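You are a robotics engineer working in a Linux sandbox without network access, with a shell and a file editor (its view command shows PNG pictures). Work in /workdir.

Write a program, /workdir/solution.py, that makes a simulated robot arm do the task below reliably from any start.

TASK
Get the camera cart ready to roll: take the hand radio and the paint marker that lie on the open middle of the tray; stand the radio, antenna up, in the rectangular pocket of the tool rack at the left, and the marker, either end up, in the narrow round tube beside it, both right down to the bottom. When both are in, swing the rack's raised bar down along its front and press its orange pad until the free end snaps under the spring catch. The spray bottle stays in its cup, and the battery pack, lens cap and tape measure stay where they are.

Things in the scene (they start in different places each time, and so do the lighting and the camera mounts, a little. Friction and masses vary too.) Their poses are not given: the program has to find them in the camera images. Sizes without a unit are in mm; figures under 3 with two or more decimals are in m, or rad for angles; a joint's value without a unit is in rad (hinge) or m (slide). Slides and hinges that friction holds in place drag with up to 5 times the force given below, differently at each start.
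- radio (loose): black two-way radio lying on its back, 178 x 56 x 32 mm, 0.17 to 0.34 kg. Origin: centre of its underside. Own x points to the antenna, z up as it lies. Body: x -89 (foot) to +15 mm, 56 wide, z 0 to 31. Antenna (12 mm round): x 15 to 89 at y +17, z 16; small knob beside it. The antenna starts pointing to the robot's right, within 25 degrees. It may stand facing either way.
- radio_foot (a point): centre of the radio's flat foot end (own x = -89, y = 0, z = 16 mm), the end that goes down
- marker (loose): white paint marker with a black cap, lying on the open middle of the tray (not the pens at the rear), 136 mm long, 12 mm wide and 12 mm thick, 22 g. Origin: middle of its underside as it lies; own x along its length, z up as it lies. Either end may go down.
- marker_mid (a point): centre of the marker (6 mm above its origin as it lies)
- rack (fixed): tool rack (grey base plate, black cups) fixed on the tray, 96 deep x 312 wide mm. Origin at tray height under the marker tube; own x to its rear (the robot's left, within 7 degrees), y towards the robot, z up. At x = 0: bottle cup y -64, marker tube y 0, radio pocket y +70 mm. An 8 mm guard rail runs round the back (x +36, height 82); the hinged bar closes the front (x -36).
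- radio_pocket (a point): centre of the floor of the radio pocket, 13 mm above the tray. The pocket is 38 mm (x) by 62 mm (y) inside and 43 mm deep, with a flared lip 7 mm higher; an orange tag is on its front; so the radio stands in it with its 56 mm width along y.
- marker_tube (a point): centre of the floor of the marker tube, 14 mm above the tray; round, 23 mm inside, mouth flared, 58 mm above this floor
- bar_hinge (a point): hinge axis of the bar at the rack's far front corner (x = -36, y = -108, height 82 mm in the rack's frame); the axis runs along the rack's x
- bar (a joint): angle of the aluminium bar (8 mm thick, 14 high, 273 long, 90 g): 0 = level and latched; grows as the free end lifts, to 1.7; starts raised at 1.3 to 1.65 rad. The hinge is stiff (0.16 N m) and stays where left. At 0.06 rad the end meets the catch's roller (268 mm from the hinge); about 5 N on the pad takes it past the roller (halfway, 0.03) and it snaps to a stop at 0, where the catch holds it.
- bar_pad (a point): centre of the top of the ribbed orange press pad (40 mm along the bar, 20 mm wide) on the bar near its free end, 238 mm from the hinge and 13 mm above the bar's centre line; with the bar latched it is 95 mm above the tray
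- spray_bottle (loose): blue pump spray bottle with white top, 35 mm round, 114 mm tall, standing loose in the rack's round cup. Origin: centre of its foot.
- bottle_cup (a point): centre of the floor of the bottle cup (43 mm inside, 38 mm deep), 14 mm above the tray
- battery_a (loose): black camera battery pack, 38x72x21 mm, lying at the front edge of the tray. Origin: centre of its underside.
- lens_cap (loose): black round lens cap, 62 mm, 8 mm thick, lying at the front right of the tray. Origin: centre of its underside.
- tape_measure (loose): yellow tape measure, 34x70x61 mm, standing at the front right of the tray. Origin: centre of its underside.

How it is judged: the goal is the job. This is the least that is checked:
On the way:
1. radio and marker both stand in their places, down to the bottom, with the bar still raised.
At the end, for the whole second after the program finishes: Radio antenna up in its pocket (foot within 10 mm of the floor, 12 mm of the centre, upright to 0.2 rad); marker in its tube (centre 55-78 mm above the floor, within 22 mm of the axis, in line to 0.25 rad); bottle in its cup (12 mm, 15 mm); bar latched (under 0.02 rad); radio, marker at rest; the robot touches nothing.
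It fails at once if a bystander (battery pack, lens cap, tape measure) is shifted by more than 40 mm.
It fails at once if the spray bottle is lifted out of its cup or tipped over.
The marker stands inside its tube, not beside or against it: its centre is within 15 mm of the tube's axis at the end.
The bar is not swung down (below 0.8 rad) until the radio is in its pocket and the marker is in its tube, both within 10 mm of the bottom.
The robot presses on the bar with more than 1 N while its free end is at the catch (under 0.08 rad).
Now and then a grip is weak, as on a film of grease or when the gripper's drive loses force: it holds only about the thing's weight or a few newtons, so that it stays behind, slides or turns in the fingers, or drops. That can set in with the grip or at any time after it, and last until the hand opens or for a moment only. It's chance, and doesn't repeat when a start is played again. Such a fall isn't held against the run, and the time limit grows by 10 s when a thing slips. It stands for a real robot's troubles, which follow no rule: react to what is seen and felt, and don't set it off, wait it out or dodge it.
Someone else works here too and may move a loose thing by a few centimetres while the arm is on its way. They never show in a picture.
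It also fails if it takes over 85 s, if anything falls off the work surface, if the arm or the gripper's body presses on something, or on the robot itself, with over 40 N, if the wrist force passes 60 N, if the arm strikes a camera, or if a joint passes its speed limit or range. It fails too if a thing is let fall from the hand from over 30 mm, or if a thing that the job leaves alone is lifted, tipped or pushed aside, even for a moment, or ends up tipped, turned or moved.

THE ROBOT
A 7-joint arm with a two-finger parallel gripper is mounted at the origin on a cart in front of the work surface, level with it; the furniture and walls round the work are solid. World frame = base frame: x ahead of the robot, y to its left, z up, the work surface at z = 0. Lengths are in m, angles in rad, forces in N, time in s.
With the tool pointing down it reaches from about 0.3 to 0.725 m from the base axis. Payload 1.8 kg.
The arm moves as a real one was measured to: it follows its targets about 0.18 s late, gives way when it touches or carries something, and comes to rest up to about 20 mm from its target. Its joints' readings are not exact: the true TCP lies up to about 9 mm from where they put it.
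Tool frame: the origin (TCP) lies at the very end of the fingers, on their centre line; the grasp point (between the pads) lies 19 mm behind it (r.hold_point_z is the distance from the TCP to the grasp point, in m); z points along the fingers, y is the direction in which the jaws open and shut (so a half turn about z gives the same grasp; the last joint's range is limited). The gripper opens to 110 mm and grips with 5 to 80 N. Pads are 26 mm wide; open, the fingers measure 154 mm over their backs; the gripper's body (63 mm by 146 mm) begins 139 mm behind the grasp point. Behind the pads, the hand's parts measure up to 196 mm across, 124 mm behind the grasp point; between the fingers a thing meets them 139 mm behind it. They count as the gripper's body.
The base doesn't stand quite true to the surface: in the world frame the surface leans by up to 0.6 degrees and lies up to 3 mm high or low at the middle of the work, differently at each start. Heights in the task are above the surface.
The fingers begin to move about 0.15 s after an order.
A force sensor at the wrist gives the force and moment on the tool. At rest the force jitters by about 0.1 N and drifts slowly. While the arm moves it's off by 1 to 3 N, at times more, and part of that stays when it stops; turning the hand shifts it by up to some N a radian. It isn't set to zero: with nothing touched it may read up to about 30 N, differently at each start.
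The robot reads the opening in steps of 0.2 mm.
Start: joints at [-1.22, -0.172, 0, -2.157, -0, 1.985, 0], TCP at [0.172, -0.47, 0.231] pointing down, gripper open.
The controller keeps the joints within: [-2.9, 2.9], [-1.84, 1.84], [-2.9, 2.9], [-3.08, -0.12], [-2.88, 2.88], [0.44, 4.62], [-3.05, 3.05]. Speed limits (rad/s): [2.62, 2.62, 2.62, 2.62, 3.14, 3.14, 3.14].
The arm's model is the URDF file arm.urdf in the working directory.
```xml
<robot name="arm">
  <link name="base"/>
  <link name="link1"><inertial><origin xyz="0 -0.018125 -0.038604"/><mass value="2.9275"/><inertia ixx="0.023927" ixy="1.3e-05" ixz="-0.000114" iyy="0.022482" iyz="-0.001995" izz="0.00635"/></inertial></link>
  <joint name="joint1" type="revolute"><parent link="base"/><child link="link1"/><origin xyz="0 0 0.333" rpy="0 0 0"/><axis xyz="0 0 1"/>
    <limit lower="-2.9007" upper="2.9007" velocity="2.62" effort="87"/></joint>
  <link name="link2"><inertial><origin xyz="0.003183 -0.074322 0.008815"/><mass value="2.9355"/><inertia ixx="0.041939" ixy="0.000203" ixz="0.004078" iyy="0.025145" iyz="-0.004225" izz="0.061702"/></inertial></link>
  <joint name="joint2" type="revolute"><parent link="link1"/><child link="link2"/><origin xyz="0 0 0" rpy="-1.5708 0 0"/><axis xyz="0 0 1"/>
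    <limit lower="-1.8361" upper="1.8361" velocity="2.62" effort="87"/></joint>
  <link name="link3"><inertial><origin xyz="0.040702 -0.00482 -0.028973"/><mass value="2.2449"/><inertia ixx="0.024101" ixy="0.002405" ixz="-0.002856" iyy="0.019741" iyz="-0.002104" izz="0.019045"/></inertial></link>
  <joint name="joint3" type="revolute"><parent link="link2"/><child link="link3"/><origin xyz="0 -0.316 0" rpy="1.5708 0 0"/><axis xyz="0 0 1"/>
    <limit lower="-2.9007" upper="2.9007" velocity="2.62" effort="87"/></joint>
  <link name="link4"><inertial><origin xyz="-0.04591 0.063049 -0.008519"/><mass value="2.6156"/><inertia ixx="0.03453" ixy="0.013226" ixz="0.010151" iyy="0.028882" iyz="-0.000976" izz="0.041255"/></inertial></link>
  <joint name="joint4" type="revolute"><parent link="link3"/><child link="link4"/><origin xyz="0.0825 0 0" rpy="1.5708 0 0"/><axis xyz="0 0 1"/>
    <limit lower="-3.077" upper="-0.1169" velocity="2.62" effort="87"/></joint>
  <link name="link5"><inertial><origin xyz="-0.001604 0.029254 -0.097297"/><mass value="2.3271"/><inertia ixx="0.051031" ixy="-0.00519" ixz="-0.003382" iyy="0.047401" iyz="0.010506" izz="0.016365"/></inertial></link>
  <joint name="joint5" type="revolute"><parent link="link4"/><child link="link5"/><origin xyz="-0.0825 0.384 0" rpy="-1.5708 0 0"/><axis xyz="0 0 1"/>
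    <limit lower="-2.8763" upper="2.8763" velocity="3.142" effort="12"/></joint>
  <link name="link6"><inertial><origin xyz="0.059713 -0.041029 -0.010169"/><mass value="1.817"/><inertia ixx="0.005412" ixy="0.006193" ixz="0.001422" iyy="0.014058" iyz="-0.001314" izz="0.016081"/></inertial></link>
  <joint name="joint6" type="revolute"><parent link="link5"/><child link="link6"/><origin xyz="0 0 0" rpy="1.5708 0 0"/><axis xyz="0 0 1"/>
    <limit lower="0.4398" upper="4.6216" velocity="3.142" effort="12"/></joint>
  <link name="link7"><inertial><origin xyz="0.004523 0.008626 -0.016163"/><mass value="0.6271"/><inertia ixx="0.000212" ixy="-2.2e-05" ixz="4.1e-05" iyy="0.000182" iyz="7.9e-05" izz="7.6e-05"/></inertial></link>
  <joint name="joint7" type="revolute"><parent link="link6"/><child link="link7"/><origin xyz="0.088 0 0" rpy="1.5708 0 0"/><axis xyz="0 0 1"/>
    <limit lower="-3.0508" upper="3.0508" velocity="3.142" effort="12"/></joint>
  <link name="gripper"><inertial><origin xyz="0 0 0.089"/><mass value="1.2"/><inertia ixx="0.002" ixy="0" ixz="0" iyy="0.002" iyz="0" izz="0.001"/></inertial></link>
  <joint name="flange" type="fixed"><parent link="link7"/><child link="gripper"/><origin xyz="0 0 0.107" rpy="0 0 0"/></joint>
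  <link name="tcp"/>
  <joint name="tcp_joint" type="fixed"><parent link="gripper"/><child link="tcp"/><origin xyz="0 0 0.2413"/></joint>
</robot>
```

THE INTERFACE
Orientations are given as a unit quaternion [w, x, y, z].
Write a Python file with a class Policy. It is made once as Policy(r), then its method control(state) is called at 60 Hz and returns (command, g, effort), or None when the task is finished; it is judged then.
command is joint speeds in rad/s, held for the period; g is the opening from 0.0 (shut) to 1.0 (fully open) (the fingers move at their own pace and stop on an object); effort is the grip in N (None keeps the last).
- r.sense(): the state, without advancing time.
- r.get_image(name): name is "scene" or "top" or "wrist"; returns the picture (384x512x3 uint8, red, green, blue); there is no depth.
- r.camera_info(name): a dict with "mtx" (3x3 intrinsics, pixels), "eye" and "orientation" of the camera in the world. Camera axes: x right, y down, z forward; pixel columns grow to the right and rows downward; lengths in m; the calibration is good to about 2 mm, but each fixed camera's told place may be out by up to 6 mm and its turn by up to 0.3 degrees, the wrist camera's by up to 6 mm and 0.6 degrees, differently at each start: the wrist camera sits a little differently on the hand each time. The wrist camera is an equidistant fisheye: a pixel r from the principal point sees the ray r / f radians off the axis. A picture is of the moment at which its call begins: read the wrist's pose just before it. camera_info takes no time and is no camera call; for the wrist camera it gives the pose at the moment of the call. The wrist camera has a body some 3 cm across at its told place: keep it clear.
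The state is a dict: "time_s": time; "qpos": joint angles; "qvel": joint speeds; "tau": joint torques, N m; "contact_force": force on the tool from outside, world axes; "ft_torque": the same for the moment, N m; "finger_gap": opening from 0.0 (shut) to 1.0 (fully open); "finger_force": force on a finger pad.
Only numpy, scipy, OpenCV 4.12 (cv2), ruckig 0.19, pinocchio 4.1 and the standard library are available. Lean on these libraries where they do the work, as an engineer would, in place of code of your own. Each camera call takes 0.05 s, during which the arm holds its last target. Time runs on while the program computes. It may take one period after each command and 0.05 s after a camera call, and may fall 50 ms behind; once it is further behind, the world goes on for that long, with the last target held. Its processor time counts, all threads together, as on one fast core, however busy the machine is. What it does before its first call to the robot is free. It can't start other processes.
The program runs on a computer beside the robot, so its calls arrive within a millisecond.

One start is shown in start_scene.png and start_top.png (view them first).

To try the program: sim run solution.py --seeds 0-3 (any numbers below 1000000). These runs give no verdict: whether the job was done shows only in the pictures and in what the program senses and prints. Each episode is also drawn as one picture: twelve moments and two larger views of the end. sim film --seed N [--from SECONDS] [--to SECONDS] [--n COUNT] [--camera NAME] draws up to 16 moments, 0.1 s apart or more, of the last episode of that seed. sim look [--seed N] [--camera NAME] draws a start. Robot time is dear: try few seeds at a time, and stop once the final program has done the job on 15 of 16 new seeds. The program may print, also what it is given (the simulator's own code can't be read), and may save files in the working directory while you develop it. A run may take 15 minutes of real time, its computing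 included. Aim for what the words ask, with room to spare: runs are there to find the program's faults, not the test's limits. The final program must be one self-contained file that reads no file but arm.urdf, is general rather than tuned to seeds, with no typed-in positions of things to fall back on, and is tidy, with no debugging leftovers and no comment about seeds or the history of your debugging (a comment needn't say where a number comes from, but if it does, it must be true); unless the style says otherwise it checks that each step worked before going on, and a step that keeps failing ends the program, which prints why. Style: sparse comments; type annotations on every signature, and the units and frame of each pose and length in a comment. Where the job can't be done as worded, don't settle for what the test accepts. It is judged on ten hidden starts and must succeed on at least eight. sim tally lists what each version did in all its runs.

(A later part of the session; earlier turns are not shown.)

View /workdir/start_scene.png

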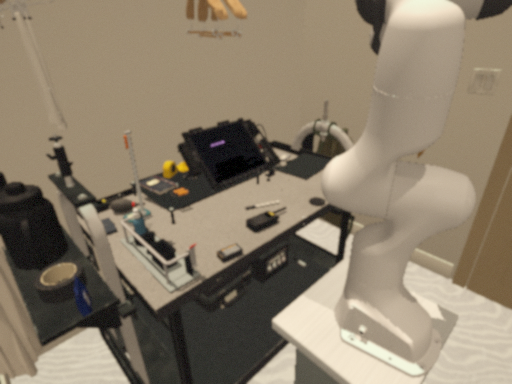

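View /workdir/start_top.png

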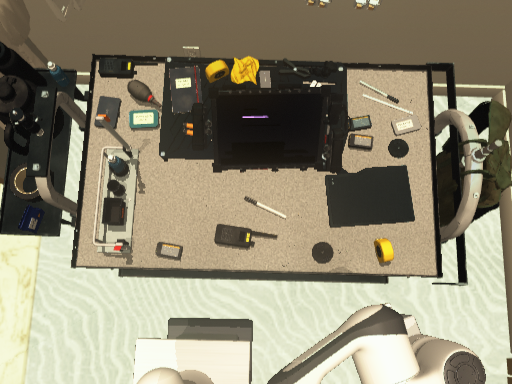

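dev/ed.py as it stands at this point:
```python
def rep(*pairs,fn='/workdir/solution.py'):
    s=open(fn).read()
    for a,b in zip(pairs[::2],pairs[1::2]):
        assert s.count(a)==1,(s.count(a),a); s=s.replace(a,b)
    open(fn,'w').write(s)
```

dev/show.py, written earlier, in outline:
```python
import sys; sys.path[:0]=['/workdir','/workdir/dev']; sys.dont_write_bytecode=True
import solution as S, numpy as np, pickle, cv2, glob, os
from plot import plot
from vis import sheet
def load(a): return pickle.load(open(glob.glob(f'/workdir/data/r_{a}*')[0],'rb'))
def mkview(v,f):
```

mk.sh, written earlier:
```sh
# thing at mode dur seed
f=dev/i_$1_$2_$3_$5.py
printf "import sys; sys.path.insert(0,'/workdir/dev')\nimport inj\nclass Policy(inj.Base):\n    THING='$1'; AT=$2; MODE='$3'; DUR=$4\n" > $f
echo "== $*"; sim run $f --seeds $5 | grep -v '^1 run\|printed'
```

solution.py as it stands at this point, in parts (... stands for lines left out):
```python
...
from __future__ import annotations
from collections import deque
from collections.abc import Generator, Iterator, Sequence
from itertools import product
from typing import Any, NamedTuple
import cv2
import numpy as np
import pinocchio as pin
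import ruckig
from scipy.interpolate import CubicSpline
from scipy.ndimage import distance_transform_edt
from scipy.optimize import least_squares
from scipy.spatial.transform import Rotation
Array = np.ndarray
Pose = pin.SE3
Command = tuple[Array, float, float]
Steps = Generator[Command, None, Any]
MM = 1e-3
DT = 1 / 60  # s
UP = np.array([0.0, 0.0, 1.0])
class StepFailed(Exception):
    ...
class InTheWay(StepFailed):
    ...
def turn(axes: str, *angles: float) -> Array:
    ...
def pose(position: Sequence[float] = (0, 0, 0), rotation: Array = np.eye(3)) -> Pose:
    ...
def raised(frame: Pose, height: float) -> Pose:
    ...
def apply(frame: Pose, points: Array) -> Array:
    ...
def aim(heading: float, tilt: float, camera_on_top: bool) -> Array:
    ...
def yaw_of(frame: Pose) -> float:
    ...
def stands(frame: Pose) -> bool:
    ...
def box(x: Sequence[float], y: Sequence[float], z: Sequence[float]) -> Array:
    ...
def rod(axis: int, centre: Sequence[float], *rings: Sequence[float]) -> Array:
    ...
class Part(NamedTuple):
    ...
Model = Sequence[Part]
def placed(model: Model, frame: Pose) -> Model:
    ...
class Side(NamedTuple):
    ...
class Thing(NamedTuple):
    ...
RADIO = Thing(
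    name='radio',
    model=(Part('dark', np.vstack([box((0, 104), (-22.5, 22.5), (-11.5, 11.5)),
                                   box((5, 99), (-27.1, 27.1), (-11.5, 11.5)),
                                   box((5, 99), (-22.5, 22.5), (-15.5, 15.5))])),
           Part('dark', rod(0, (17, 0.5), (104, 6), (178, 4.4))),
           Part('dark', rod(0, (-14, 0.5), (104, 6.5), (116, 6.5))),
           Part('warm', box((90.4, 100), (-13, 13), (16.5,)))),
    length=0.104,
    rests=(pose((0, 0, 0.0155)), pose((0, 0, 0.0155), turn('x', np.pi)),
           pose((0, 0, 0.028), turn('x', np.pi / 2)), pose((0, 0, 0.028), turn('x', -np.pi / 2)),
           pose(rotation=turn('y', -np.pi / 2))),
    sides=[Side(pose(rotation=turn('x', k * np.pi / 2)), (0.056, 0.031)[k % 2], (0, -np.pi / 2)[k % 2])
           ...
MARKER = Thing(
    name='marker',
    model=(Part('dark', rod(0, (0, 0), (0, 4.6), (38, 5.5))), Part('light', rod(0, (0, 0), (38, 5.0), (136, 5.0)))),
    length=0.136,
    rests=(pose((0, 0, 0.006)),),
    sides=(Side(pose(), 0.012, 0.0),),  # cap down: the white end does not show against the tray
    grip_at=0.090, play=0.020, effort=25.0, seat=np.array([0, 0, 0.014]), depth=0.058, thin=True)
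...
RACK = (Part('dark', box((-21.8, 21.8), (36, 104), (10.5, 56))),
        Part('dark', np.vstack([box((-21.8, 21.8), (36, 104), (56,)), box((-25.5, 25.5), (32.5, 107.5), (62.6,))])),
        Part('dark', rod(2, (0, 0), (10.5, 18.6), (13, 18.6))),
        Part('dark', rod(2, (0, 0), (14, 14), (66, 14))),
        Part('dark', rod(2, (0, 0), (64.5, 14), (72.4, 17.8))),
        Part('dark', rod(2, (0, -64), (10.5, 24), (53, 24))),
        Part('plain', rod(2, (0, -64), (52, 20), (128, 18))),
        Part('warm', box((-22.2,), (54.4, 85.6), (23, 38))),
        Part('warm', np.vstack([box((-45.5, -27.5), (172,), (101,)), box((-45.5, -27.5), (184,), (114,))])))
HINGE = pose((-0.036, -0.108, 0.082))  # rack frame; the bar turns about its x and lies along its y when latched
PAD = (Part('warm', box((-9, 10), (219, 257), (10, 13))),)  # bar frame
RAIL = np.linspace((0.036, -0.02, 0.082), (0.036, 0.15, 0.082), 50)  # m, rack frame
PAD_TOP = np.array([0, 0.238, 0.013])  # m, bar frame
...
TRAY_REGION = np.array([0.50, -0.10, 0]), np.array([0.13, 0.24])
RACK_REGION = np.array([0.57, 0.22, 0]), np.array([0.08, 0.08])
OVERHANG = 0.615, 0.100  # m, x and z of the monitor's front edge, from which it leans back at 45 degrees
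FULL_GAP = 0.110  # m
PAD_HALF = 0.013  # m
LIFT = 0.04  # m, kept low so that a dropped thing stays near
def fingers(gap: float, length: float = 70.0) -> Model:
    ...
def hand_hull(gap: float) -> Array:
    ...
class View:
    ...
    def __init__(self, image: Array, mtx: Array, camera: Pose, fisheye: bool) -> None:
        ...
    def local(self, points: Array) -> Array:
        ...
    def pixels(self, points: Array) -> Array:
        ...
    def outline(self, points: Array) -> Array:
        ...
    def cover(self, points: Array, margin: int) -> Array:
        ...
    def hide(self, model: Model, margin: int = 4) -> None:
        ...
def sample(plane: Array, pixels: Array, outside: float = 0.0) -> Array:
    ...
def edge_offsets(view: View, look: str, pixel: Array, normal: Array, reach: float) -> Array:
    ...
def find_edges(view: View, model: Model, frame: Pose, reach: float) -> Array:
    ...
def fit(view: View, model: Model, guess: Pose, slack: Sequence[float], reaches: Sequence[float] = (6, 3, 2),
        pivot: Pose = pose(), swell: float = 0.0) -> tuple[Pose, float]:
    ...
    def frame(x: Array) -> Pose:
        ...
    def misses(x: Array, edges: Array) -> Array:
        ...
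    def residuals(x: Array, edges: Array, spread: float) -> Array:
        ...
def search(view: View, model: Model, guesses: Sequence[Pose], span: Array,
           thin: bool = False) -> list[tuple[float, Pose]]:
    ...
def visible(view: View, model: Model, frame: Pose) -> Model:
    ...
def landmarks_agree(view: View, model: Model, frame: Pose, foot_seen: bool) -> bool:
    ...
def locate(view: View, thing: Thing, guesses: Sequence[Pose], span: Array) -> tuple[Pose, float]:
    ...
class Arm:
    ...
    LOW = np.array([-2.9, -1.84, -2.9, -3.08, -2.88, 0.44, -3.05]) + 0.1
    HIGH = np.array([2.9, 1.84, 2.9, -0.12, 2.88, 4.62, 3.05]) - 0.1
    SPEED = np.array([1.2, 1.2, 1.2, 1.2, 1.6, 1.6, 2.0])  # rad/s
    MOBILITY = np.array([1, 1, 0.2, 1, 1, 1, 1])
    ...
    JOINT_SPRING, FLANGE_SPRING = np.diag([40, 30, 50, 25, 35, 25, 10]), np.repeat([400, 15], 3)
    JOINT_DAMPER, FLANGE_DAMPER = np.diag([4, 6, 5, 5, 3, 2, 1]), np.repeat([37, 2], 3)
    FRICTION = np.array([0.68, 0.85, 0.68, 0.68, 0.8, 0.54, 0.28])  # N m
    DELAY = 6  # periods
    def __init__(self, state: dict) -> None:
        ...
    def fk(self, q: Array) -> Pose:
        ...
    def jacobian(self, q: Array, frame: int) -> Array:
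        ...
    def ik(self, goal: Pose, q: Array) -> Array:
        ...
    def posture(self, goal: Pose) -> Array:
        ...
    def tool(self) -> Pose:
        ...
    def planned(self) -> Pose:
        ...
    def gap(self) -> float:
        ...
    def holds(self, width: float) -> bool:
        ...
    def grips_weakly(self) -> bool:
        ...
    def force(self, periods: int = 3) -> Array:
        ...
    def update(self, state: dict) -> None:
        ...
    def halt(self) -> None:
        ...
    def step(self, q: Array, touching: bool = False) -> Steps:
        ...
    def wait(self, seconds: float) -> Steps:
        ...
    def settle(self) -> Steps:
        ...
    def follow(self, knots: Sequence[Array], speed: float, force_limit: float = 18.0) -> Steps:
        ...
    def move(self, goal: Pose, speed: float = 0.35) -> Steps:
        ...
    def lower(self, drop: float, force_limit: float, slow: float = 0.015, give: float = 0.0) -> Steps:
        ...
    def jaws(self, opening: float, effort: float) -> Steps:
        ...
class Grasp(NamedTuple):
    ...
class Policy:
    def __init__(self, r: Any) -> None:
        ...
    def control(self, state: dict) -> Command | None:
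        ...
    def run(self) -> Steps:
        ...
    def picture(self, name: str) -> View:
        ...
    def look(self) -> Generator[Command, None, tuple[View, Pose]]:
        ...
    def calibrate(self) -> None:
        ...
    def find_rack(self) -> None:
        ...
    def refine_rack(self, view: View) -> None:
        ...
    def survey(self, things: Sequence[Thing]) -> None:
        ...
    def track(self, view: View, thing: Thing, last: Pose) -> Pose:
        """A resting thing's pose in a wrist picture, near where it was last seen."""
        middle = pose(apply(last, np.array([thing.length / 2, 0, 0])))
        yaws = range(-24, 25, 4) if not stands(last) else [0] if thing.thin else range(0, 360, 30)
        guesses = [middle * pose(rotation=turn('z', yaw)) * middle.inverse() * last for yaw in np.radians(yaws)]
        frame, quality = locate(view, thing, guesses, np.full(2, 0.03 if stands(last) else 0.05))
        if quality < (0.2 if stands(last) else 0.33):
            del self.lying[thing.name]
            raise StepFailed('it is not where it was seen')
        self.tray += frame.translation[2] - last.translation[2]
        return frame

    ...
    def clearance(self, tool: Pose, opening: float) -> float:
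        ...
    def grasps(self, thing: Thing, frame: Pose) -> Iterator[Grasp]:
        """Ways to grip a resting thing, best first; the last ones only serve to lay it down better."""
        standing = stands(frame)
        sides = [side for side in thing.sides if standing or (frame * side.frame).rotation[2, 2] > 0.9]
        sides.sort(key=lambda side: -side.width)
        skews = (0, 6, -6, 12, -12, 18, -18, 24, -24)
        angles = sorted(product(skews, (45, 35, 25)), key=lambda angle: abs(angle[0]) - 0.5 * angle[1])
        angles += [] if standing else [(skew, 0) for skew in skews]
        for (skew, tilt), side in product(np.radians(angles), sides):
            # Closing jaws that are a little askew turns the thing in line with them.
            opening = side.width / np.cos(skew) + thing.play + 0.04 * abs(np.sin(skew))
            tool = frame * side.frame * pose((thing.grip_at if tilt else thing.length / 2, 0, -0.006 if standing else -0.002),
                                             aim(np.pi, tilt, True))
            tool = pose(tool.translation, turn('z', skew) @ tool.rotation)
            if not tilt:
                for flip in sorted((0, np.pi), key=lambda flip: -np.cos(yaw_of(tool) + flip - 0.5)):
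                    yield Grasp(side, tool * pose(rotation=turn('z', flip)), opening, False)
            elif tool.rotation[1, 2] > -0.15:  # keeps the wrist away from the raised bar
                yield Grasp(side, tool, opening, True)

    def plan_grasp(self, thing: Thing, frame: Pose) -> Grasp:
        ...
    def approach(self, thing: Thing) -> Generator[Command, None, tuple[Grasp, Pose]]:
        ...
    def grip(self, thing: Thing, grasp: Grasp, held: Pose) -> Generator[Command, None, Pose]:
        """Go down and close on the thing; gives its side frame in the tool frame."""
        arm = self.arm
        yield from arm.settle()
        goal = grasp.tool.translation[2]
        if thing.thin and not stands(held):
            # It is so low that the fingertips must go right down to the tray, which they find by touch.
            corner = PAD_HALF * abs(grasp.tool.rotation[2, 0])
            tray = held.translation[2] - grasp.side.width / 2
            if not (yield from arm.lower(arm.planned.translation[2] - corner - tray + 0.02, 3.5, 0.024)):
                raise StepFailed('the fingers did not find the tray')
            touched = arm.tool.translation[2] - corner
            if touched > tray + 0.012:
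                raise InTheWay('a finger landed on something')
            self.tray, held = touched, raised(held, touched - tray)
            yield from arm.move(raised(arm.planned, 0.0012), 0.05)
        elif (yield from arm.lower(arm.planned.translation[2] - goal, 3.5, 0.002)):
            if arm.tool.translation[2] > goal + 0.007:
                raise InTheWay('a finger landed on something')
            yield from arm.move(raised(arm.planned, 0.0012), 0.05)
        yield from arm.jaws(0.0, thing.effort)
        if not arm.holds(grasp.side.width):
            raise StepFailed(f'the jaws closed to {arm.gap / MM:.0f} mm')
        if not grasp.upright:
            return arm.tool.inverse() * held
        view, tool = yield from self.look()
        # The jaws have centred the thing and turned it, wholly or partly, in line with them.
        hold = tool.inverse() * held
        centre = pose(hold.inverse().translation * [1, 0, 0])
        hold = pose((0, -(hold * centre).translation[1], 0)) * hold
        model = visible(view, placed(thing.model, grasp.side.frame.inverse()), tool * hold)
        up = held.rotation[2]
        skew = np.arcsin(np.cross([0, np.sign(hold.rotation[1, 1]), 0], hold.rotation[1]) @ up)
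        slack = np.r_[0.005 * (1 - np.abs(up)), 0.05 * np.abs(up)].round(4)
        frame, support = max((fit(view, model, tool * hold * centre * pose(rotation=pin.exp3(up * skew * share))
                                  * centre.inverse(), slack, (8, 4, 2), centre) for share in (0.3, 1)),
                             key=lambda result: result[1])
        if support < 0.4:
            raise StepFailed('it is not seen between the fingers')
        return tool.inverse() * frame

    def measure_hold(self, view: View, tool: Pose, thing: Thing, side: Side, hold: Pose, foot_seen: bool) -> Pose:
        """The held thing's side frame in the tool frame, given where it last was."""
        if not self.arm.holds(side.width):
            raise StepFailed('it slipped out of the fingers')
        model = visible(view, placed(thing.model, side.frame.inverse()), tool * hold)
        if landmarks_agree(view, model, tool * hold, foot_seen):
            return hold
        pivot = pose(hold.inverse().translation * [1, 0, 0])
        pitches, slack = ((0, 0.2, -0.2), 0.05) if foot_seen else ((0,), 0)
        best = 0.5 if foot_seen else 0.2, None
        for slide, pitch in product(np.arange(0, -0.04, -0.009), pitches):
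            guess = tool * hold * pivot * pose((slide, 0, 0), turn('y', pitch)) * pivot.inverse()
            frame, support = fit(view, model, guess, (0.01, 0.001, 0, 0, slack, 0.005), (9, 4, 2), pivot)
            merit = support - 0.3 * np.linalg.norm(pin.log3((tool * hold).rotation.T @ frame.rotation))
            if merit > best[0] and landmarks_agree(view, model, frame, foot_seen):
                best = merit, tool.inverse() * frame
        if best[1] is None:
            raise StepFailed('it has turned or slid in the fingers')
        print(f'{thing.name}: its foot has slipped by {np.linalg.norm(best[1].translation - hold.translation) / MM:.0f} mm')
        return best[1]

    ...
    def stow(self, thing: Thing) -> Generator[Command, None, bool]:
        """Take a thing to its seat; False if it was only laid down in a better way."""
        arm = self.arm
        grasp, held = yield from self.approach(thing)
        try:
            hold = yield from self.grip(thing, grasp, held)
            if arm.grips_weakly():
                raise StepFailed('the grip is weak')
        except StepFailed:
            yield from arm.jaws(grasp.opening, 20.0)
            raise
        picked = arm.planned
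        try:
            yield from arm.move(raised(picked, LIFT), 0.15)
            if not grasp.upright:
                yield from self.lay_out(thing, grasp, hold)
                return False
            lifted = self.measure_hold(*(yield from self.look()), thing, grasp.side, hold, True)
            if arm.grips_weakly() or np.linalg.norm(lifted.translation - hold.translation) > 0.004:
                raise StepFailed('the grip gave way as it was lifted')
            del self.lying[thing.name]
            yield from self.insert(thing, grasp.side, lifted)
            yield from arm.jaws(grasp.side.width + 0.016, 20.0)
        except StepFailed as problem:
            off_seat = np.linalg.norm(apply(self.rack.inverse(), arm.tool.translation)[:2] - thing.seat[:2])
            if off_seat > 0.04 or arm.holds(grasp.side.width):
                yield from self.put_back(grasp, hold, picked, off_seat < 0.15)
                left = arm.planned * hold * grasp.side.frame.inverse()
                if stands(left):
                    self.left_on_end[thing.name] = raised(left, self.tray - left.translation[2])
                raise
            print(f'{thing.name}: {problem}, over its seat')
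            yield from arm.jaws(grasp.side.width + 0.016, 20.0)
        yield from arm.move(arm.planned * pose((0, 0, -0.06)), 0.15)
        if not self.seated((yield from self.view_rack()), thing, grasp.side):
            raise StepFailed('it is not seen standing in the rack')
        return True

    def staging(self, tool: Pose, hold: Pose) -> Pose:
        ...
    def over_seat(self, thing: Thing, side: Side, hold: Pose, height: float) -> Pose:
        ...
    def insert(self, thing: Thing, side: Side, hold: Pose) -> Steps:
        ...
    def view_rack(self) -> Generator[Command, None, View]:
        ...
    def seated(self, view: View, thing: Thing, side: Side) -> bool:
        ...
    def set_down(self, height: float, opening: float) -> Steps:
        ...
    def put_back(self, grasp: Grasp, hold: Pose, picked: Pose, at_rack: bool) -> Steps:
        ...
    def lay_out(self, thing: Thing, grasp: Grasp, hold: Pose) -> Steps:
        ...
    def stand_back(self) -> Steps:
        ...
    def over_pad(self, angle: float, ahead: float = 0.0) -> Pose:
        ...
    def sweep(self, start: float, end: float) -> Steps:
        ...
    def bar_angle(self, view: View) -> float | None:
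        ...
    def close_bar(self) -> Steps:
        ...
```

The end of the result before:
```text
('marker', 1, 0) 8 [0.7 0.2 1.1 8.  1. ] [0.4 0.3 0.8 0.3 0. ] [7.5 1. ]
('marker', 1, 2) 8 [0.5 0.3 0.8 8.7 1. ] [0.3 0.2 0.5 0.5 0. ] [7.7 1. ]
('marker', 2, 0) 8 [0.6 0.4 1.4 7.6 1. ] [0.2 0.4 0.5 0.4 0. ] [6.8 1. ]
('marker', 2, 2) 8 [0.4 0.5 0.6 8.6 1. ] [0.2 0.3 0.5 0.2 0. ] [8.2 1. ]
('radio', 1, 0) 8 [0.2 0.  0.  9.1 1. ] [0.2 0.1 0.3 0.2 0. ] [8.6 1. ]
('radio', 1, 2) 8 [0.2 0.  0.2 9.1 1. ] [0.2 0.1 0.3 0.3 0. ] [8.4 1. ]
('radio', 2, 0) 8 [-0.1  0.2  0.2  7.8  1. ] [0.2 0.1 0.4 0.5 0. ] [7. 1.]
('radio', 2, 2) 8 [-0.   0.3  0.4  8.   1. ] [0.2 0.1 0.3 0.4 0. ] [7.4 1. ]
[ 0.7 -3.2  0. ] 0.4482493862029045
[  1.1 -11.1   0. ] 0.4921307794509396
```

```bash
cd /workdir; python3 - <<'E'
import sys; sys.path.insert(0,'dev')
from ed import rep
rep("(9, 4, 2), pivot)","(9, 4, 2), pivot, 2.0)","slack, (8, 4, 2), centre) for","slack, (8, 4, 2), centre, 2.0) for")
E
(bash dev/mk.sh marker 3.0 drop .15 16 > /tmp/o1 & bash dev/mk.sh radio 2.1 drop .25 19 >/tmp/o2 & bash dev/mk.sh marker 6.0 drop .25 20 > /tmp/o3 & bash dev/mk.sh radio 5.9 drop .25 21 >/tmp/o4; wait); cat /tmp/o[1-4]
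```

```text
== marker 3.0 drop .15 16
seed 16: ran (48.87 s, 0.27 s of it while the program computed)
  peaks (forces smoothed over 0.04 s; joint_speed as a share of its limit): {'wrist_N': 17.77, 'joint_speed': 0.63}; upsets: ['radio was moved 20 mm at 1.2 s']
    [  2.4] track radio [ 4.9 24.1 -1.2] [ 0.  -0.  -0.5] [0.96, 0.91]
    [  3.8] grasp [ 458.7 -106.6   13.1] z [  3.9  70.6 -70.7] open 70 room 82
    [  5.7] grip [71.4  0.2 -1.7] gap 51.7 0.85 dz 0.3
    [ 10.9] rack [ 0.8 -7.3  0.7] [-0.1  0.1  0.1] 0.98
    [ 14.7] foot [ 2.1 -1.7  0.6]
    [ 17.3] seated True [1.0]
    [ 21.3] grasp [ 535.4 -158.4    4. ] z [ -5.   57.1 -81.9] open 32 room 12
    [ 23.9] grip [89.   0.7  1.9] gap 8.5 0.7 dz 5.6
    [ 27.5] marker: its foot has slipped by 41 mm
    [ 27.5] hold [-41.2   1.3   4.3] [-0.   2.7 -0.2] [0.15, 0.18, 0.02, 0.24, 0.29, 0.0, 0.37, 0.49, 0.28, 0.58, 0.85, 0.36, 0.87, 0.83, 0.55]
    [ 33.2] foot [ 4.7 -3.1 45. ]
    [ 35.8] seated True [0.28, 0.54]
    [ 47.2] bar 0.00042998040895941906 [1.0, 1.0, 0.0, 0.0]
    [ 47.2] done
    [ 47.5] data/r_7.554.pkl
seed 16 drawn, picture: /workdir/pics/film_55_16.png
== radio 2.1 drop .25 19
seed 19: ran (72.2 s, 1.03 s of it while the program computed)
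  peaks (forces smoothed over 0.04 s; joint_speed as a share of its limit): {'wrist_N': 17.04, 'joint_speed': 0.64}
    [  3.7] grasp [445.6 -86.6  10.9] z [ 12.5  69.6 -70.7] open 70 room 104
    [  5.7] grip [70.9  0.3 -1.8] gap 51.6 0.91 dz 0.2
    [  9.1] radio: it slipped out of the fingers
    [ 17.0] grasp [449.1 -27.5  15.9] z [ 40.1 -13.3 -90.6] open 70 room 138
    [ 18.9] grip [68.4  0.4 -2.3] gap 51.9 0.75 dz -0.3
    [ 20.5] radio: its foot has slipped by 4 mm
    [ 20.5] hold [-0.5 -0.6 -4.2] [-0.  -3.4  0.3] [0.93, 0.9, 0.94, 0.93, 0.85, 0.74, 0.46, 0.42, 0.47, 0.46, 0.43, 0.45, 0.39, 0.35, 0.39]
    [ 22.5] radio: the grip gave way as it was lifted
    [ 26.0] grasp [451.3 -25.9  15.3] z [ 40.1 -13.4 -90.6] open 70 room 135
    [ 27.9] grip [68.1  0.4 -2.3] gap 51.9 0.74 dz -0.3
    [ 29.6] radio: its foot has slipped by 4 mm
    [ 29.6] hold [-0.4 -0.4 -3.7] [-0.  -3.1  0.2] [0.89, 0.86, 0.91, 0.53, 0.82, 0.76, 0.44, 0.43, 0.47, 0.44, 0.43, 0.47, 0.39, 0.35, 0.4]
    [ 34.2] rack [-10.   -2.2  -0. ] [-0.7 -0.  -0.7] 0.8
    [ 37.9] foot [ 2.4 -1.1  0.3]
    [ 40.7] seated True [1.0]
    [ 44.8] grasp [ 533.4 -166.9    1.4] z [  7.6  70.3 -70.7] open 32 room 23
    [ 47.4] grip [89.3  0.3  3.6] gap 8.5 0.75 dz 6.4
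    [ 56.6] foot [ 2.9 -0.6  2.1]
    [ 59.2] seated True [0.74]
    [ 70.5] bar 0.003418672876080098 [1.0, 1.0, 0.0, 0.0]
    [ 70.5] done
    [ 70.8] data/r_5.577.pkl
seed 19 drawn, picture: /workdir/pics/film_57_19.png
== marker 6.0 drop .25 20
seed 20: ran (46.02 s, 0.05 s of it while the program computed)
  peaks (forces smoothed over 0.04 s; joint_speed as a share of its limit): {'wrist_N': 16.8, 'joint_speed': 0.63}; upsets: ['radio was moved 26 mm at 1.1 s']
    [  2.2] track radio [ -9.8 -23.2  -2.8] [ 0.  -0.  -0.5] [0.9, 0.82]
    [  3.6] grasp [ 517.7 -181.9   11. ] z [ 18.1  68.4 -70.7] open 70 room 38
    [  5.5] grip [71.6  0.8 -1.8] gap 51.7 0.85 dz 0.2
    [ 10.9] rack [ 2.1 -8.6 -1.3] [-0.6  0.   0.1] 0.97
    [ 14.6] foot [ 1.9 -0.8 -0.6]
    [ 17.3] seated True [0.9]
    [ 21.0] track marker [-3.3 -0.6  0. ] [0.  0.  0.5] [0.33, 0.6]
    [ 21.3] grasp [ 445.7 -190.1    4. ] z [  0.4  70.7 -70.7] open 32 room 97
    [ 24.1] grip [89.3  1.   3.8] gap 8.5 0.75 dz 4.3
    [ 30.5] marker: it slipped out of the fingers, over its seat
    [ 33.0] seated True [0.13, 0.57]
    [ 44.4] bar 0.0021478314329170228 [1.0, 1.0, 0.0, 0.0]
    [ 44.4] done
    [ 44.7] data/r_14.694.pkl
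seed 20 drawn, picture: /workdir/pics/film_58_20.png
== radio 5.9 drop .25 21
seed 21: ran (57.28 s, 0.39 s of it while the program computed)
  peaks (forces smoothed over 0.04 s; joint_speed as a share of its limit): {'wrist_N': 17.2, 'joint_speed': 0.63}
    [  3.6] grasp [ 546.7 -177.5   10.8] z [ 25.9  65.8 -70.7] open 85 room 11
    [  5.7] grip [79.3  0.8 -1.5] gap 50.4 0.96 dz 0.5
    [  7.0] radio: its foot has slipped by 8 mm
    [  7.0] hold [ 0.3 -0.4 -8.1] [ 0.  -4.5  0.3] [0.94, 0.94, 0.93, 0.94, 0.94, 0.7, 0.49, 0.34, 0.57, 0.47, 0.41, 0.46, 0.37, 0.3, 0.38]
    [  9.0] radio: the grip gave way as it was lifted
    [ 10.4] track radio [-3.6 24.1 -0.2] [  0.   -0.  -18.3] [0.38, 0.97]
    [ 11.8] grasp [ 549.4 -169.7   10.7] z [ 26.2  65.7 -70.7] open 70 room 16
    [ 13.7] grip [71.6  0.9 -1.9] gap 50.8 0.95 dz 0.1
    [ 19.1] rack [-10.5  -0.6  -1.3] [-0.2  0.2  0.1] 0.98
    [ 22.8] foot [ 2.  -1.6 -1.2]
    [ 25.4] seated True [1.0]
    [ 29.4] grasp [ 449.6 -160.3    4. ] z [  4.6  70.6 -70.7] open 32 room 101
    [ 32.2] grip [91.1  1.   3.8] gap 7.2 0.78 dz 4.7
    [ 41.5] foot [ 2.7 -1.3  1.6]
    [ 44.0] seated True [0.56]
    [ 55.6] bar -0.0009157929761723354 [1.0, 0.08, 0.0, 0.0]
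    [ 55.6] done
    [ 55.9] data/r_8.465.pkl
seed 21 drawn, picture: /workdir/pics/film_56_21.png
```

```bash
cd /workdir; python3 - <<'E'
import sys; sys.path.insert(0,'dev')
from ed import rep
rep("""            tool = frame * side.frame * pose((thing.grip_at if tilt else thing.length / 2, 0, -0.006 if standing else -0.002),
                                             aim(np.pi, tilt, True))
""","""            along = thing.grip_at if tilt else thing.length / 2
            past_axis = 0.006 if standing else 0.002 if thing.thin else 0.0115 - PAD_HALF * np.sin(tilt)
            tool = frame * side.frame * pose((along, 0, -past_axis), aim(np.pi, tilt, True))
""",
"hold.translation) > 0.004:","hold.translation) > 0.012:",
"goal + 0.007:","goal + 0.010:",
"(0.2 if stands(last) else 0.33)","0.25")
E
cat > dev/t_marg.py <<'E'
from show import *
os.chdir('/workdir'); pos=[];neg=[];tr=[];rk=[];cal=[];gp=[];rl=[]
for f in sorted(glob.glob('data/r_*')):
    log,views,fits,txt=pickle.load(open(f,'rb')); n=0
    for k,v in enumerate(views):
        F=[x for x in fits if x[0]==k and len(x[2])==9]; G=[x for x in fits if x[0]==k]
        if F: rk.append(max(x[5] for x in F))
        if k==0: cal.append(G[0][5])
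        if v['who']=='grip' and G: gp.append(max(x[5] for x in G))
        if v['who']=='view_rack' and F and n<2:
            F=max(F,key=lambda x:x[5]); V=mkview(v,F); P=S.Policy.__new__(S.Policy); P.rack=S.Pose(F[4]); sup=[]; f0=S.fit
            def fit(*a): o=f0(*a); sup.append(round(o[1],2)); return o[0],0
            S.fit=fit; P.seated(V,S.MARKER,S.MARKER.sides[0]); S.fit=f0; (pos if n else neg).append(max(sup)); n+=1
            rail=V.pixels(S.apply(P.rack,S.RAIL))[None]; foot=P.rack*S.pose(S.RADIO.seat,S.turn('ZY',0,-np.pi/2)); h=S.sample(V.cover(S.apply(foot,S.RADIO.model[0].points*[1,.7,1]),1),rail)>0; sh=S.sample(V.shade,rail); rl.append(np.median(sh[h])/np.median(sh[~h]))
        if v['who']=='approach' and G and len(G[-1][2])==2 and max(x[5] for x in G)>.55:
            F=max(G,key=lambda x:x[5]); X=S.Pose(F[4]); tr.append(S.locate(mkview(v,F),S.MARKER,[X],np.full(2,.05))[1])
r=lambda a:np.round(np.sort(a),2)
print('seat+',r(pos),'\nseat-',r(neg),'\nrail',r(rl)[-5:],'\ntrack',r(tr)[:8],'\nrack',r(rk)[:8],'\ncal',r(cal)[:5],'\ngrip',r(gp)[:6])
E
python3 dev/t_marg.py; sed -n '/^class Policy/,$p' solution.py; awk 'length>120{print FNR": "length}' solution.py
```

```text
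seat+ [0.55 0.59 0.59 0.65 0.66 0.67 0.67 0.68 0.69 0.71 0.72 0.73 0.75 0.75
 0.78 0.81 0.81 0.83 0.84 0.84] 
seat- [0.1  0.1  0.11 0.11 0.12 0.13 0.13 0.14 0.16 0.16 0.17 0.17 0.17 0.17
 0.18 0.18 0.19 0.2  0.23 0.25 0.27] 
rail [0.3  0.3  0.31 0.35 0.36] 
track [0.42 0.55 0.58 0.58 0.61 0.62 0.63 0.63] 
rack [0.66 0.7  0.7  0.72 0.72 0.73 0.73 0.73] 
cal [0.76 0.89 0.89 0.9  0.9 ] 
grip [0.72 0.74 0.74 0.74 0.74 0.75]
class Policy:
    def __init__(self, r: Any) -> None:
        cv2.setNumThreads(1)
        self.r = r
        self.arm = Arm(r.sense())
        self.mount = pose()  # wrist camera, tool frame
        self.rack = pose()
        self.tray = 0.0  # m, height of the tray by the arm's joint readings
        self.lying: dict[str, Pose] = {}  # where the things not yet stowed were last seen
        self.left_on_end: dict[str, Pose] = {}
        self.steps = self.run()

    def control(self, state: dict) -> Command | None:
        self.arm.update(state)
        return next(self.steps, None)

    def run(self) -> Steps:
        try:
            self.calibrate()
            self.find_rack()
            self.survey([RADIO, MARKER])
            queue, failures = [RADIO, MARKER], 0
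            while queue:
                thing = queue[0]
                try:
                    if thing.name not in self.lying:
                        yield from self.stand_back()
                        self.survey(queue)
                    if (yield from self.stow(thing)):
                        queue.pop(0)
                except StepFailed as problem:
                    print(f'{thing.name}: {problem}')
                    failures += 1
                    if failures > 5:
                        raise StepFailed(f'the {thing.name} could not be stowed') from problem
                    if isinstance(problem, InTheWay):
                        queue.reverse()
            yield from self.close_bar()
            print('done')
        except StepFailed as problem:
            print(f'giving up: {problem}')
        yield from self.arm.wait(0.3)

    # ---- seeing

    def picture(self, name: str) -> View:
        info = self.r.camera_info(name)
        camera = pose(info['eye'], Rotation.from_quat(info['orientation'], scalar_first=True).as_matrix())
        return View(self.r.get_image(name), info['mtx'], camera, name == 'wrist')

    def look(self) -> Generator[Command, None, tuple[View, Pose]]:
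        """A wrist picture at rest with the hand masked out, and the tool pose it was taken at."""
        yield from self.arm.settle()
        tool = self.arm.fk(self.r.sense()['qpos'])
        view = self.picture('wrist')
        view.camera = tool * self.mount
        view.hide(placed(fingers(self.arm.gap, 125), tool))
        view.hidden[305:] = 1
        return view, tool

    def calibrate(self) -> None:
        """Find how the wrist camera sits on the hand from the outline of the open fingers."""
        view = self.picture('wrist')
        view.camera = told = self.arm.tool.inverse() * view.camera
        model = fingers(self.arm.gap)
        columns = view.pixels(np.vstack([part.points for part in model]))[:, 0].astype(int)
        view.hidden[:] = 1
        view.hidden[:268, max(columns.min(), 0) + 18:columns.max() - 18] = 0
        seen, support = fit(view, model, pose(), [0.002] * 3 + [0.002] * 3, (16, 8, 3, 2), told)
        if support < 0.6:
            raise StepFailed('the fingertips are not seen in the wrist camera')
        self.mount = seen.inverse() * told

    def find_rack(self) -> None:
        view = self.picture('top')
        centre, span = RACK_REGION
        guesses = [pose(centre, turn('z', yaw)) for yaw in np.radians(np.arange(82, 99, 4))]
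        self.rack, support = fit(view, RACK, search(view, RACK, guesses, span)[0][1],
                                 (0.01, 0.01, 0, 0, 0, 0.1), (3, 2))
        if support < 0.5:
            raise StepFailed('the rack is not seen')

    def refine_rack(self, view: View) -> None:
        """Place the rack where the arm, in its present posture, finds it."""
        guesses = [self.rack] + [guess for _, guess in search(view, RACK, [self.rack], np.full(2, 0.02))[:1]]
        rack, support = max((fit(view, RACK, guess, (0.01, 0.01, 0.006, 0.005, 0.003, 0.03), (9, 5, 3, 2))
                             for guess in guesses), key=lambda result: result[1])
        if support < 0.5:
            raise StepFailed('the rack is not seen from the wrist')
        self.rack = rack

    def survey(self, things: Sequence[Thing]) -> None:
        """Look for things on the tray from above, in every way they can rest."""
        view = self.picture('top')
        centre, span = TRAY_REGION
        # A thing left on end barely shows from above, so the wrist camera is to look for it where it was left.
        self.lying, self.left_on_end = self.left_on_end, {}
        for thing in things:
            best = 0.4
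            for rest in thing.rests:
                middle = pose(np.r_[-apply(rest, np.array([thing.length / 2, 0, 0]))[:2], self.tray]) * rest
                guesses = [pose(centre, turn('z', yaw)) * middle for yaw in np.radians(np.arange(0, 360, 7.5))]
                frame, quality = locate(view, thing, guesses, span)
                if quality > best:
                    best, self.lying[thing.name] = quality, frame
                if best > 0.72:
                    break

    def track(self, view: View, thing: Thing, last: Pose) -> Pose:
        """A resting thing's pose in a wrist picture, near where it was last seen."""
        middle = pose(apply(last, np.array([thing.length / 2, 0, 0])))
        yaws = range(-24, 25, 4) if not stands(last) else [0] if thing.thin else range(0, 360, 30)
        guesses = [middle * pose(rotation=turn('z', yaw)) * middle.inverse() * last for yaw in np.radians(yaws)]
        frame, quality = locate(view, thing, guesses, np.full(2, 0.03 if stands(last) else 0.05))
        if quality < 0.25:
            del self.lying[thing.name]
            raise StepFailed('it is not where it was seen')
        self.tray += frame.translation[2] - last.translation[2]
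        return frame

    # ---- picking

    def clearance(self, tool: Pose, opening: float) -> float:
        """Room (m) between the hand and the monitor or the rack."""
        hull = apply(tool, hand_hull(opening))
        monitor = OVERHANG[0] + np.maximum(hull[:, 2] - OVERHANG[1], 0) - hull[:, 0]
        rack = np.maximum(-0.05 - apply(self.rack.inverse(), hull)[:, 0], hull[:, 2] - 0.36)
        return float(min(monitor.min(), rack.min()))

    def grasps(self, thing: Thing, frame: Pose) -> Iterator[Grasp]:
        """Ways to grip a resting thing, best first; the last ones only serve to lay it down better."""
        standing = stands(frame)
        sides = [side for side in thing.sides if standing or (frame * side.frame).rotation[2, 2] > 0.9]
        sides.sort(key=lambda side: -side.width)
        skews = (0, 6, -6, 12, -12, 18, -18, 24, -24)
        angles = sorted(product(skews, (45, 35, 25)), key=lambda angle: abs(angle[0]) - 0.5 * angle[1])
        angles += [] if standing else [(skew, 0) for skew in skews]
        for (skew, tilt), side in product(np.radians(angles), sides):
            # Closing jaws that are a little askew turns the thing in line with them.
            opening = side.width / np.cos(skew) + thing.play + 0.04 * abs(np.sin(skew))
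            along = thing.grip_at if tilt else thing.length / 2
            past_axis = 0.006 if standing else 0.002 if thing.thin else 0.0115 - PAD_HALF * np.sin(tilt)
            tool = frame * side.frame * pose((along, 0, -past_axis), aim(np.pi, tilt, True))
            tool = pose(tool.translation, turn('z', skew) @ tool.rotation)
            if not tilt:
                for flip in sorted((0, np.pi), key=lambda flip: -np.cos(yaw_of(tool) + flip - 0.5)):
                    yield Grasp(side, tool * pose(rotation=turn('z', flip)), opening, False)
            elif tool.rotation[1, 2] > -0.15:  # keeps the wrist away from the raised bar
                yield Grasp(side, tool, opening, True)

    def plan_grasp(self, thing: Thing, frame: Pose) -> Grasp:
        for room in (0.008, 0.0, -0.008):
            for grasp in self.grasps(thing, frame):
                wrist = apply(grasp.tool, -0.35 * UP)
                if self.clearance(grasp.tool, grasp.opening) > room and np.hypot(*wrist[:2]) > 0.3:
                    try:
                        self.arm.ik(raised(grasp.tool, 0.09), self.arm.posture(grasp.tool))
                        return grasp
                    except StepFailed:
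                        continue
        raise StepFailed('it lies where the hand cannot take it')

    def approach(self, thing: Thing) -> Generator[Command, None, tuple[Grasp, Pose]]:
        """Hover over the thing until a fresh picture agrees with the plan; gives its side frame too."""
        arm = self.arm
        if thing.name not in self.lying:
            raise InTheWay('it is not seen on the tray')
        frame = self.lying[thing.name]
        grasp = self.plan_grasp(thing, frame)
        hover = 0.115 if stands(frame) else 0.03 + grasp.tool.translation[2]
        goal = raised(grasp.tool, hover + 0.045)
        rise = goal.translation[2] - arm.planned.translation[2]
        if rise > 0.01:
            yield from arm.move(raised(arm.planned, rise))
        arm.opening = min(grasp.opening + 0.02, FULL_GAP)
        yield from arm.move(goal, 0.45)
        for _ in range(5):
            view, tool = yield from self.look()
            frame = self.lying[thing.name] = self.track(view, thing, frame)
            grasp = self.plan_grasp(thing, frame)
            arm.opening = grasp.opening
            error = pin.log6(tool.inverse() * raised(grasp.tool, hover))
            yield from arm.move(raised(grasp.tool, hover), 0.2)
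            if np.linalg.norm(error.linear) < 0.008 and np.linalg.norm(error.angular) < 0.12:
                return grasp, frame * grasp.side.frame
        raise StepFailed('it does not keep still')

    def grip(self, thing: Thing, grasp: Grasp, held: Pose) -> Generator[Command, None, Pose]:
        """Go down and close on the thing; gives its side frame in the tool frame."""
        arm = self.arm
        yield from arm.settle()
        goal = grasp.tool.translation[2]
        if thing.thin and not stands(held):
            # It is so low that the fingertips must go right down to the tray, which they find by touch.
            corner = PAD_HALF * abs(grasp.tool.rotation[2, 0])
            tray = held.translation[2] - grasp.side.width / 2
            if not (yield from arm.lower(arm.planned.translation[2] - corner - tray + 0.02, 3.5, 0.024)):
                raise StepFailed('the fingers did not find the tray')
            touched = arm.tool.translation[2] - corner
            if touched > tray + 0.012:
                raise InTheWay('a finger landed on something')
            self.tray, held = touched, raised(held, touched - tray)
            yield from arm.move(raised(arm.planned, 0.0012), 0.05)
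        elif (yield from arm.lower(arm.planned.translation[2] - goal, 3.5, 0.002)):
            if arm.tool.translation[2] > goal + 0.010:
                raise InTheWay('a finger landed on something')
            yield from arm.move(raised(arm.planned, 0.0012), 0.05)
        yield from arm.jaws(0.0, thing.effort)
        if not arm.holds(grasp.side.width):
            raise StepFailed(f'the jaws closed to {arm.gap / MM:.0f} mm')
        if not grasp.upright:
            return arm.tool.inverse() * held
        view, tool = yield from self.look()
        # The jaws have centred the thing and turned it, wholly or partly, in line with them.
        hold = tool.inverse() * held
        centre = pose(hold.inverse().translation * [1, 0, 0])
        hold = pose((0, -(hold * centre).translation[1], 0)) * hold
        model = visible(view, placed(thing.model, grasp.side.frame.inverse()), tool * hold)
        up = held.rotation[2]
        skew = np.arcsin(np.cross([0, np.sign(hold.rotation[1, 1]), 0], hold.rotation[1]) @ up)
        slack = np.r_[0.005 * (1 - np.abs(up)), 0.05 * np.abs(up)].round(4)
        frame, support = max((fit(view, model, tool * hold * centre * pose(rotation=pin.exp3(up * skew * share))
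                                  * centre.inverse(), slack, (8, 4, 2), centre, 2.0) for share in (0.3, 1)),
                             key=lambda result: result[1])
        if support < 0.4:
            raise StepFailed('it is not seen between the fingers')
        return tool.inverse() * frame

    def measure_hold(self, view: View, tool: Pose, thing: Thing, side: Side, hold: Pose, foot_seen: bool) -> Pose:
        """The held thing's side frame in the tool frame, given where it last was."""
        if not self.arm.holds(side.width):
            raise StepFailed('it slipped out of the fingers')
        model = visible(view, placed(thing.model, side.frame.inverse()), tool * hold)
        if landmarks_agree(view, model, tool * hold, foot_seen):
            return hold
        pivot = pose(hold.inverse().translation * [1, 0, 0])
        pitches, slack = ((0, 0.2, -0.2), 0.05) if foot_seen else ((0,), 0)
        best = 0.5 if foot_seen else 0.2, None
        for slide, pitch in product(np.arange(0, -0.04, -0.009), pitches):
            guess = tool * hold * pivot * pose((slide, 0, 0), turn('y', pitch)) * pivot.inverse()
            frame, support = fit(view, model, guess, (0.01, 0.001, 0, 0, slack, 0.005), (9, 4, 2), pivot, 2.0)
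            merit = support - 0.3 * np.linalg.norm(pin.log3((tool * hold).rotation.T @ frame.rotation))
            if merit > best[0] and landmarks_agree(view, model, frame, foot_seen):
                best = merit, tool.inverse() * frame
        if best[1] is None:
            raise StepFailed('it has turned or slid in the fingers')
        print(f'{thing.name}: its foot has slipped by {np.linalg.norm(best[1].translation - hold.translation) / MM:.0f} mm')
        return best[1]

    # ---- placing

    def stow(self, thing: Thing) -> Generator[Command, None, bool]:
        """Take a thing to its seat; False if it was only laid down in a better way."""
        arm = self.arm
        grasp, held = yield from self.approach(thing)
        try:
            hold = yield from self.grip(thing, grasp, held)
            if arm.grips_weakly():
                raise StepFailed('the grip is weak')
        except StepFailed:
            yield from arm.jaws(grasp.opening, 20.0)
            raise
        picked = arm.planned
        try:
            yield from arm.move(raised(picked, LIFT), 0.15)
            if not grasp.upright:
                yield from self.lay_out(thing, grasp, hold)
                return False
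            lifted = self.measure_hold(*(yield from self.look()), thing, grasp.side, hold, True)
            if arm.grips_weakly() or np.linalg.norm(lifted.translation - hold.translation) > 0.012:
                raise StepFailed('the grip gave way as it was lifted')
            del self.lying[thing.name]
            yield from self.insert(thing, grasp.side, lifted)
            yield from arm.jaws(grasp.side.width + 0.016, 20.0)
        except StepFailed as problem:
            off_seat = np.linalg.norm(apply(self.rack.inverse(), arm.tool.translation)[:2] - thing.seat[:2])
            if off_seat > 0.04 or arm.holds(grasp.side.width):
                yield from self.put_back(grasp, hold, picked, off_seat < 0.15)
                left = arm.planned * hold * grasp.side.frame.inverse()
                if stands(left):
                    self.left_on_end[thing.name] = raised(left, self.tray - left.translation[2])
                raise
            print(f'{thing.name}: {problem}, over its seat')
            yield from arm.jaws(grasp.side.width + 0.016, 20.0)
        yield from arm.move(arm.planned * pose((0, 0, -0.06)), 0.15)
        if not self.seated((yield from self.view_rack()), thing, grasp.side):
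            raise StepFailed('it is not seen standing in the rack')
        return True

    def staging(self, tool: Pose, hold: Pose) -> Pose:
        """Tool pose near a given one that holds the thing upright just above the middle of the tray."""
        middle = TRAY_REGION[0]
        foot = np.clip(tool.translation, middle - [0.04, 0.06, 0], middle + [0.01, 0.02, 0])
        return pose(foot + (self.tray + 0.045) * UP, self.rack.rotation @ turn('y', -np.pi / 2)) * hold.inverse()

    def over_seat(self, thing: Thing, side: Side, hold: Pose, height: float) -> Pose:
        """Tool pose that holds the thing upright with its foot a height (m) above the floor of its seat."""
        return self.rack * pose(thing.seat + height * UP, turn('ZY', side.heading, -np.pi / 2)) * hold.inverse()

    def insert(self, thing: Thing, side: Side, hold: Pose) -> Steps:
        arm = self.arm
        for _ in range(2):
            yield from arm.move(self.staging(arm.planned, hold))
            hold = self.measure_hold(*(yield from self.look()), thing, side, hold, True)
            if hold.inverse().translation[0] < thing.depth + 0.010:
                raise StepFailed('it is gripped too near its foot')
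            yield from arm.move(self.over_seat(thing, side, hold, thing.depth + 0.032), 0.35)
            for height in (0.010, 0.008):
                view, tool = yield from self.look()
                hold = self.measure_hold(view, tool, thing, side, hold, False)
                view.hide(placed(thing.model, tool * hold * side.frame.inverse()))
                self.refine_rack(view)
                yield from arm.move(self.over_seat(thing, side, hold, thing.depth + height), 0.1)
            yield from arm.settle()
            floor = self.over_seat(thing, side, hold, 0).translation[2]
            yield from arm.lower(arm.planned.translation[2] - floor + 0.008, 6.0, 0.012, 0.004)
            if arm.tool.translation[2] - floor < thing.depth / 2:
                return
            print(f'{thing.name}: caught on the lip')
            yield from arm.move(raised(arm.planned, 0.035), 0.1)
        raise StepFailed('it does not go in')

    def view_rack(self) -> Generator[Command, None, View]:
        """A wrist picture of the whole rack from its front."""
        self.arm.opening = 0.07
        yield from self.arm.move(self.rack * pose((-0.075, 0.05, 0.215), aim(0, np.radians(50), False)))
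        view, _ = yield from self.look()
        self.refine_rack(view)
        return view

    def seated(self, view: View, thing: Thing, side: Side) -> bool:
        """Whether the thing is seen standing on the floor of its seat, give or take a lean."""
        foot = self.rack * pose(thing.seat, turn('ZY', side.heading, -np.pi / 2))
        model = placed(thing.model, side.frame.inverse())
        if thing.thin:
            lip = np.array([thing.depth + 0.005, -1, -1])
            model = [Part(look, np.maximum(points, lip)) for look, points in model if points[:, 0].max() > lip[0]]
            leans = (-0.11, 0, 0.11)
        else:
            # The black body has little outline against the shelf behind, but it hides the bright rail.
            rail = view.pixels(apply(self.rack, RAIL))[None]
            hidden = sample(view.cover(apply(foot, model[0].points * [1, 0.7, 1]), 1), rail) > 0
            shade = sample(view.shade, rail)
            if not hidden.any() or np.median(shade[hidden]) > 0.6 * np.median(shade[~hidden]):
                return False
            model = [part for part in visible(view, model, foot) if part.look == 'warm']
            leans = (-0.06, 0, 0.06)
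        pivot = pose((thing.depth / 2, 0, 0))
        guesses = (foot * pivot * pose(rotation=turn('yz', *lean)) * pivot.inverse() for lean in product(leans, leans))
        return not model or any(fit(view, model, guess, (0, 0, 0, 0, 0.02, 0.02), (7, 3, 2), pivot)[1] > 0.36
                                for guess in guesses)

    def set_down(self, height: float, opening: float) -> Steps:
        """Lower the held thing, loosely gripped once it touches, to a TCP height (m) and let go."""
        arm = self.arm
        yield from arm.settle()
        if (yield from arm.lower(arm.planned.translation[2] - height, 5.0, 0.005)):
            yield from arm.jaws(0.0, 5.0)
            yield from arm.lower(arm.planned.translation[2] - height, 8.0, 0.005)
        yield from arm.jaws(opening, 20.0)

    def put_back(self, grasp: Grasp, hold: Pose, picked: Pose, at_rack: bool) -> Steps:
        """Set whatever is still in the fingers down on the open tray."""
        arm = self.arm
        if arm.gap < 0.002:
            return
        if at_rack:
            yield from arm.move(raised(arm.planned, max(0.2 - arm.planned.translation[2], 0)), 0.15)
            yield from arm.move(raised(self.staging(picked, hold), 0.03))
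        yield from self.set_down(picked.translation[2] - 0.001, grasp.opening)

    def lay_out(self, thing: Thing, grasp: Grasp, hold: Pose) -> Steps:
        """Lay the held thing on a free part of the tray, its top to the robot's right."""
        arm = self.arm
        others = [apply(frame, np.array([0.07, 0, 0])) for name, frame in self.lying.items() if name != thing.name]
        spots = [TRAY_REGION[0] + [x, y, 0] for x, y in product((-0.02, -0.06, 0.02), (0, -0.08))]
        spot = max(spots, key=lambda spot: min([0.1] + [np.linalg.norm((spot - other) * [1, 0.4, 0]) for other in others]))
        if not arm.holds(grasp.side.width):
            raise StepFailed('it slipped out of the fingers')
        here = arm.planned
        spin = turn('z', -np.radians(100) - yaw_of(here * hold))
        yield from arm.move(pose(spot + here.translation * UP, spin @ here.rotation), 0.25)
        laid = raised(arm.planned * hold * grasp.side.frame.inverse(), -LIFT)
        yield from self.set_down(here.translation[2] - LIFT - 0.001, grasp.opening)
        self.lying[thing.name] = laid

    def stand_back(self) -> Steps:
        """Clear the top camera's view of the tray."""
        arm = self.arm
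        here = arm.planned
        yield from arm.move(raised(here, max(0.22 - here.translation[2], 0)), 0.4)
        yield from arm.move(pose((0.27, -0.42, 0.24), aim(np.pi / 2, 0.2, True)), 0.6)
        yield from arm.settle()

    # ---- the bar

    def over_pad(self, angle: float, ahead: float = 0.0) -> Pose:
        """Tool pose on the pad of the bar at an angle, or ahead (m) of the bar's plane.

        The fingers reach behind the raised bar from the side and come upright as it goes down.
        """
        slant = np.clip((angle - 0.55) / 1.1, 0, 1)
        point = apply(HINGE * pose(rotation=turn('x', angle)), PAD_TOP) + [0.010 * slant - 0.001 - ahead, 0, 0]
        return self.rack * pose(point, aim(-0.25 * slant, 0.8 * slant, False))

    def sweep(self, start: float, end: float) -> Steps:
        knots = [self.arm.trail[-1]]
        for angle in np.linspace(start, end, 16)[1:]:
            knots.append(self.arm.ik(self.over_pad(angle), knots[-1]))
        yield from self.arm.follow(knots, 0.13, 22.0)

    def bar_angle(self, view: View) -> float | None:
        """The bar's angle, or None if it is not near the catch."""
        hinge = self.rack * HINGE
        bar, support = max((fit(view, PAD, hinge * pose(rotation=turn('x', angle)), (0, 0, 0, 0.05, 0, 0))
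                            for angle in (0.0, 0.05, 0.1, 0.15)), key=lambda result: result[1])
        return float(pin.log3((hinge.inverse() * bar).rotation)[0]) if support > 0.5 else None

    def close_bar(self) -> Steps:
        arm = self.arm
        behind, near = 1.83, 0.2  # rad: past the bar at its highest, and just above the catch
        angle = None
        for force in (14.0, 22.0, 28.0):
            arm.opening, arm.effort = 0.0, 40.0
            try:
                if angle is None:
                    yield from arm.move(self.over_pad(behind, 0.06))
                    yield from arm.move(self.over_pad(behind), 0.2)
                    yield from self.sweep(behind, near)
                else:
                    yield from arm.move(raised(self.over_pad(near), 0.04))
                    yield from arm.move(self.over_pad(near), 0.15)
                yield from arm.settle()
                yield from arm.lower(near * PAD_TOP[1] + 0.04, force, 0.06)
            except StepFailed as problem:
                print(f'bar: {problem}')
            yield from arm.move(arm.planned * pose((0, 0, -0.06)), 0.2)
            angle = self.bar_angle((yield from self.view_rack()))
            if angle is not None and angle < 0.025:
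                return
            print('bar: not latched')
        raise StepFailed('the bar does not latch')
357: 121
831: 124
961: 123
```

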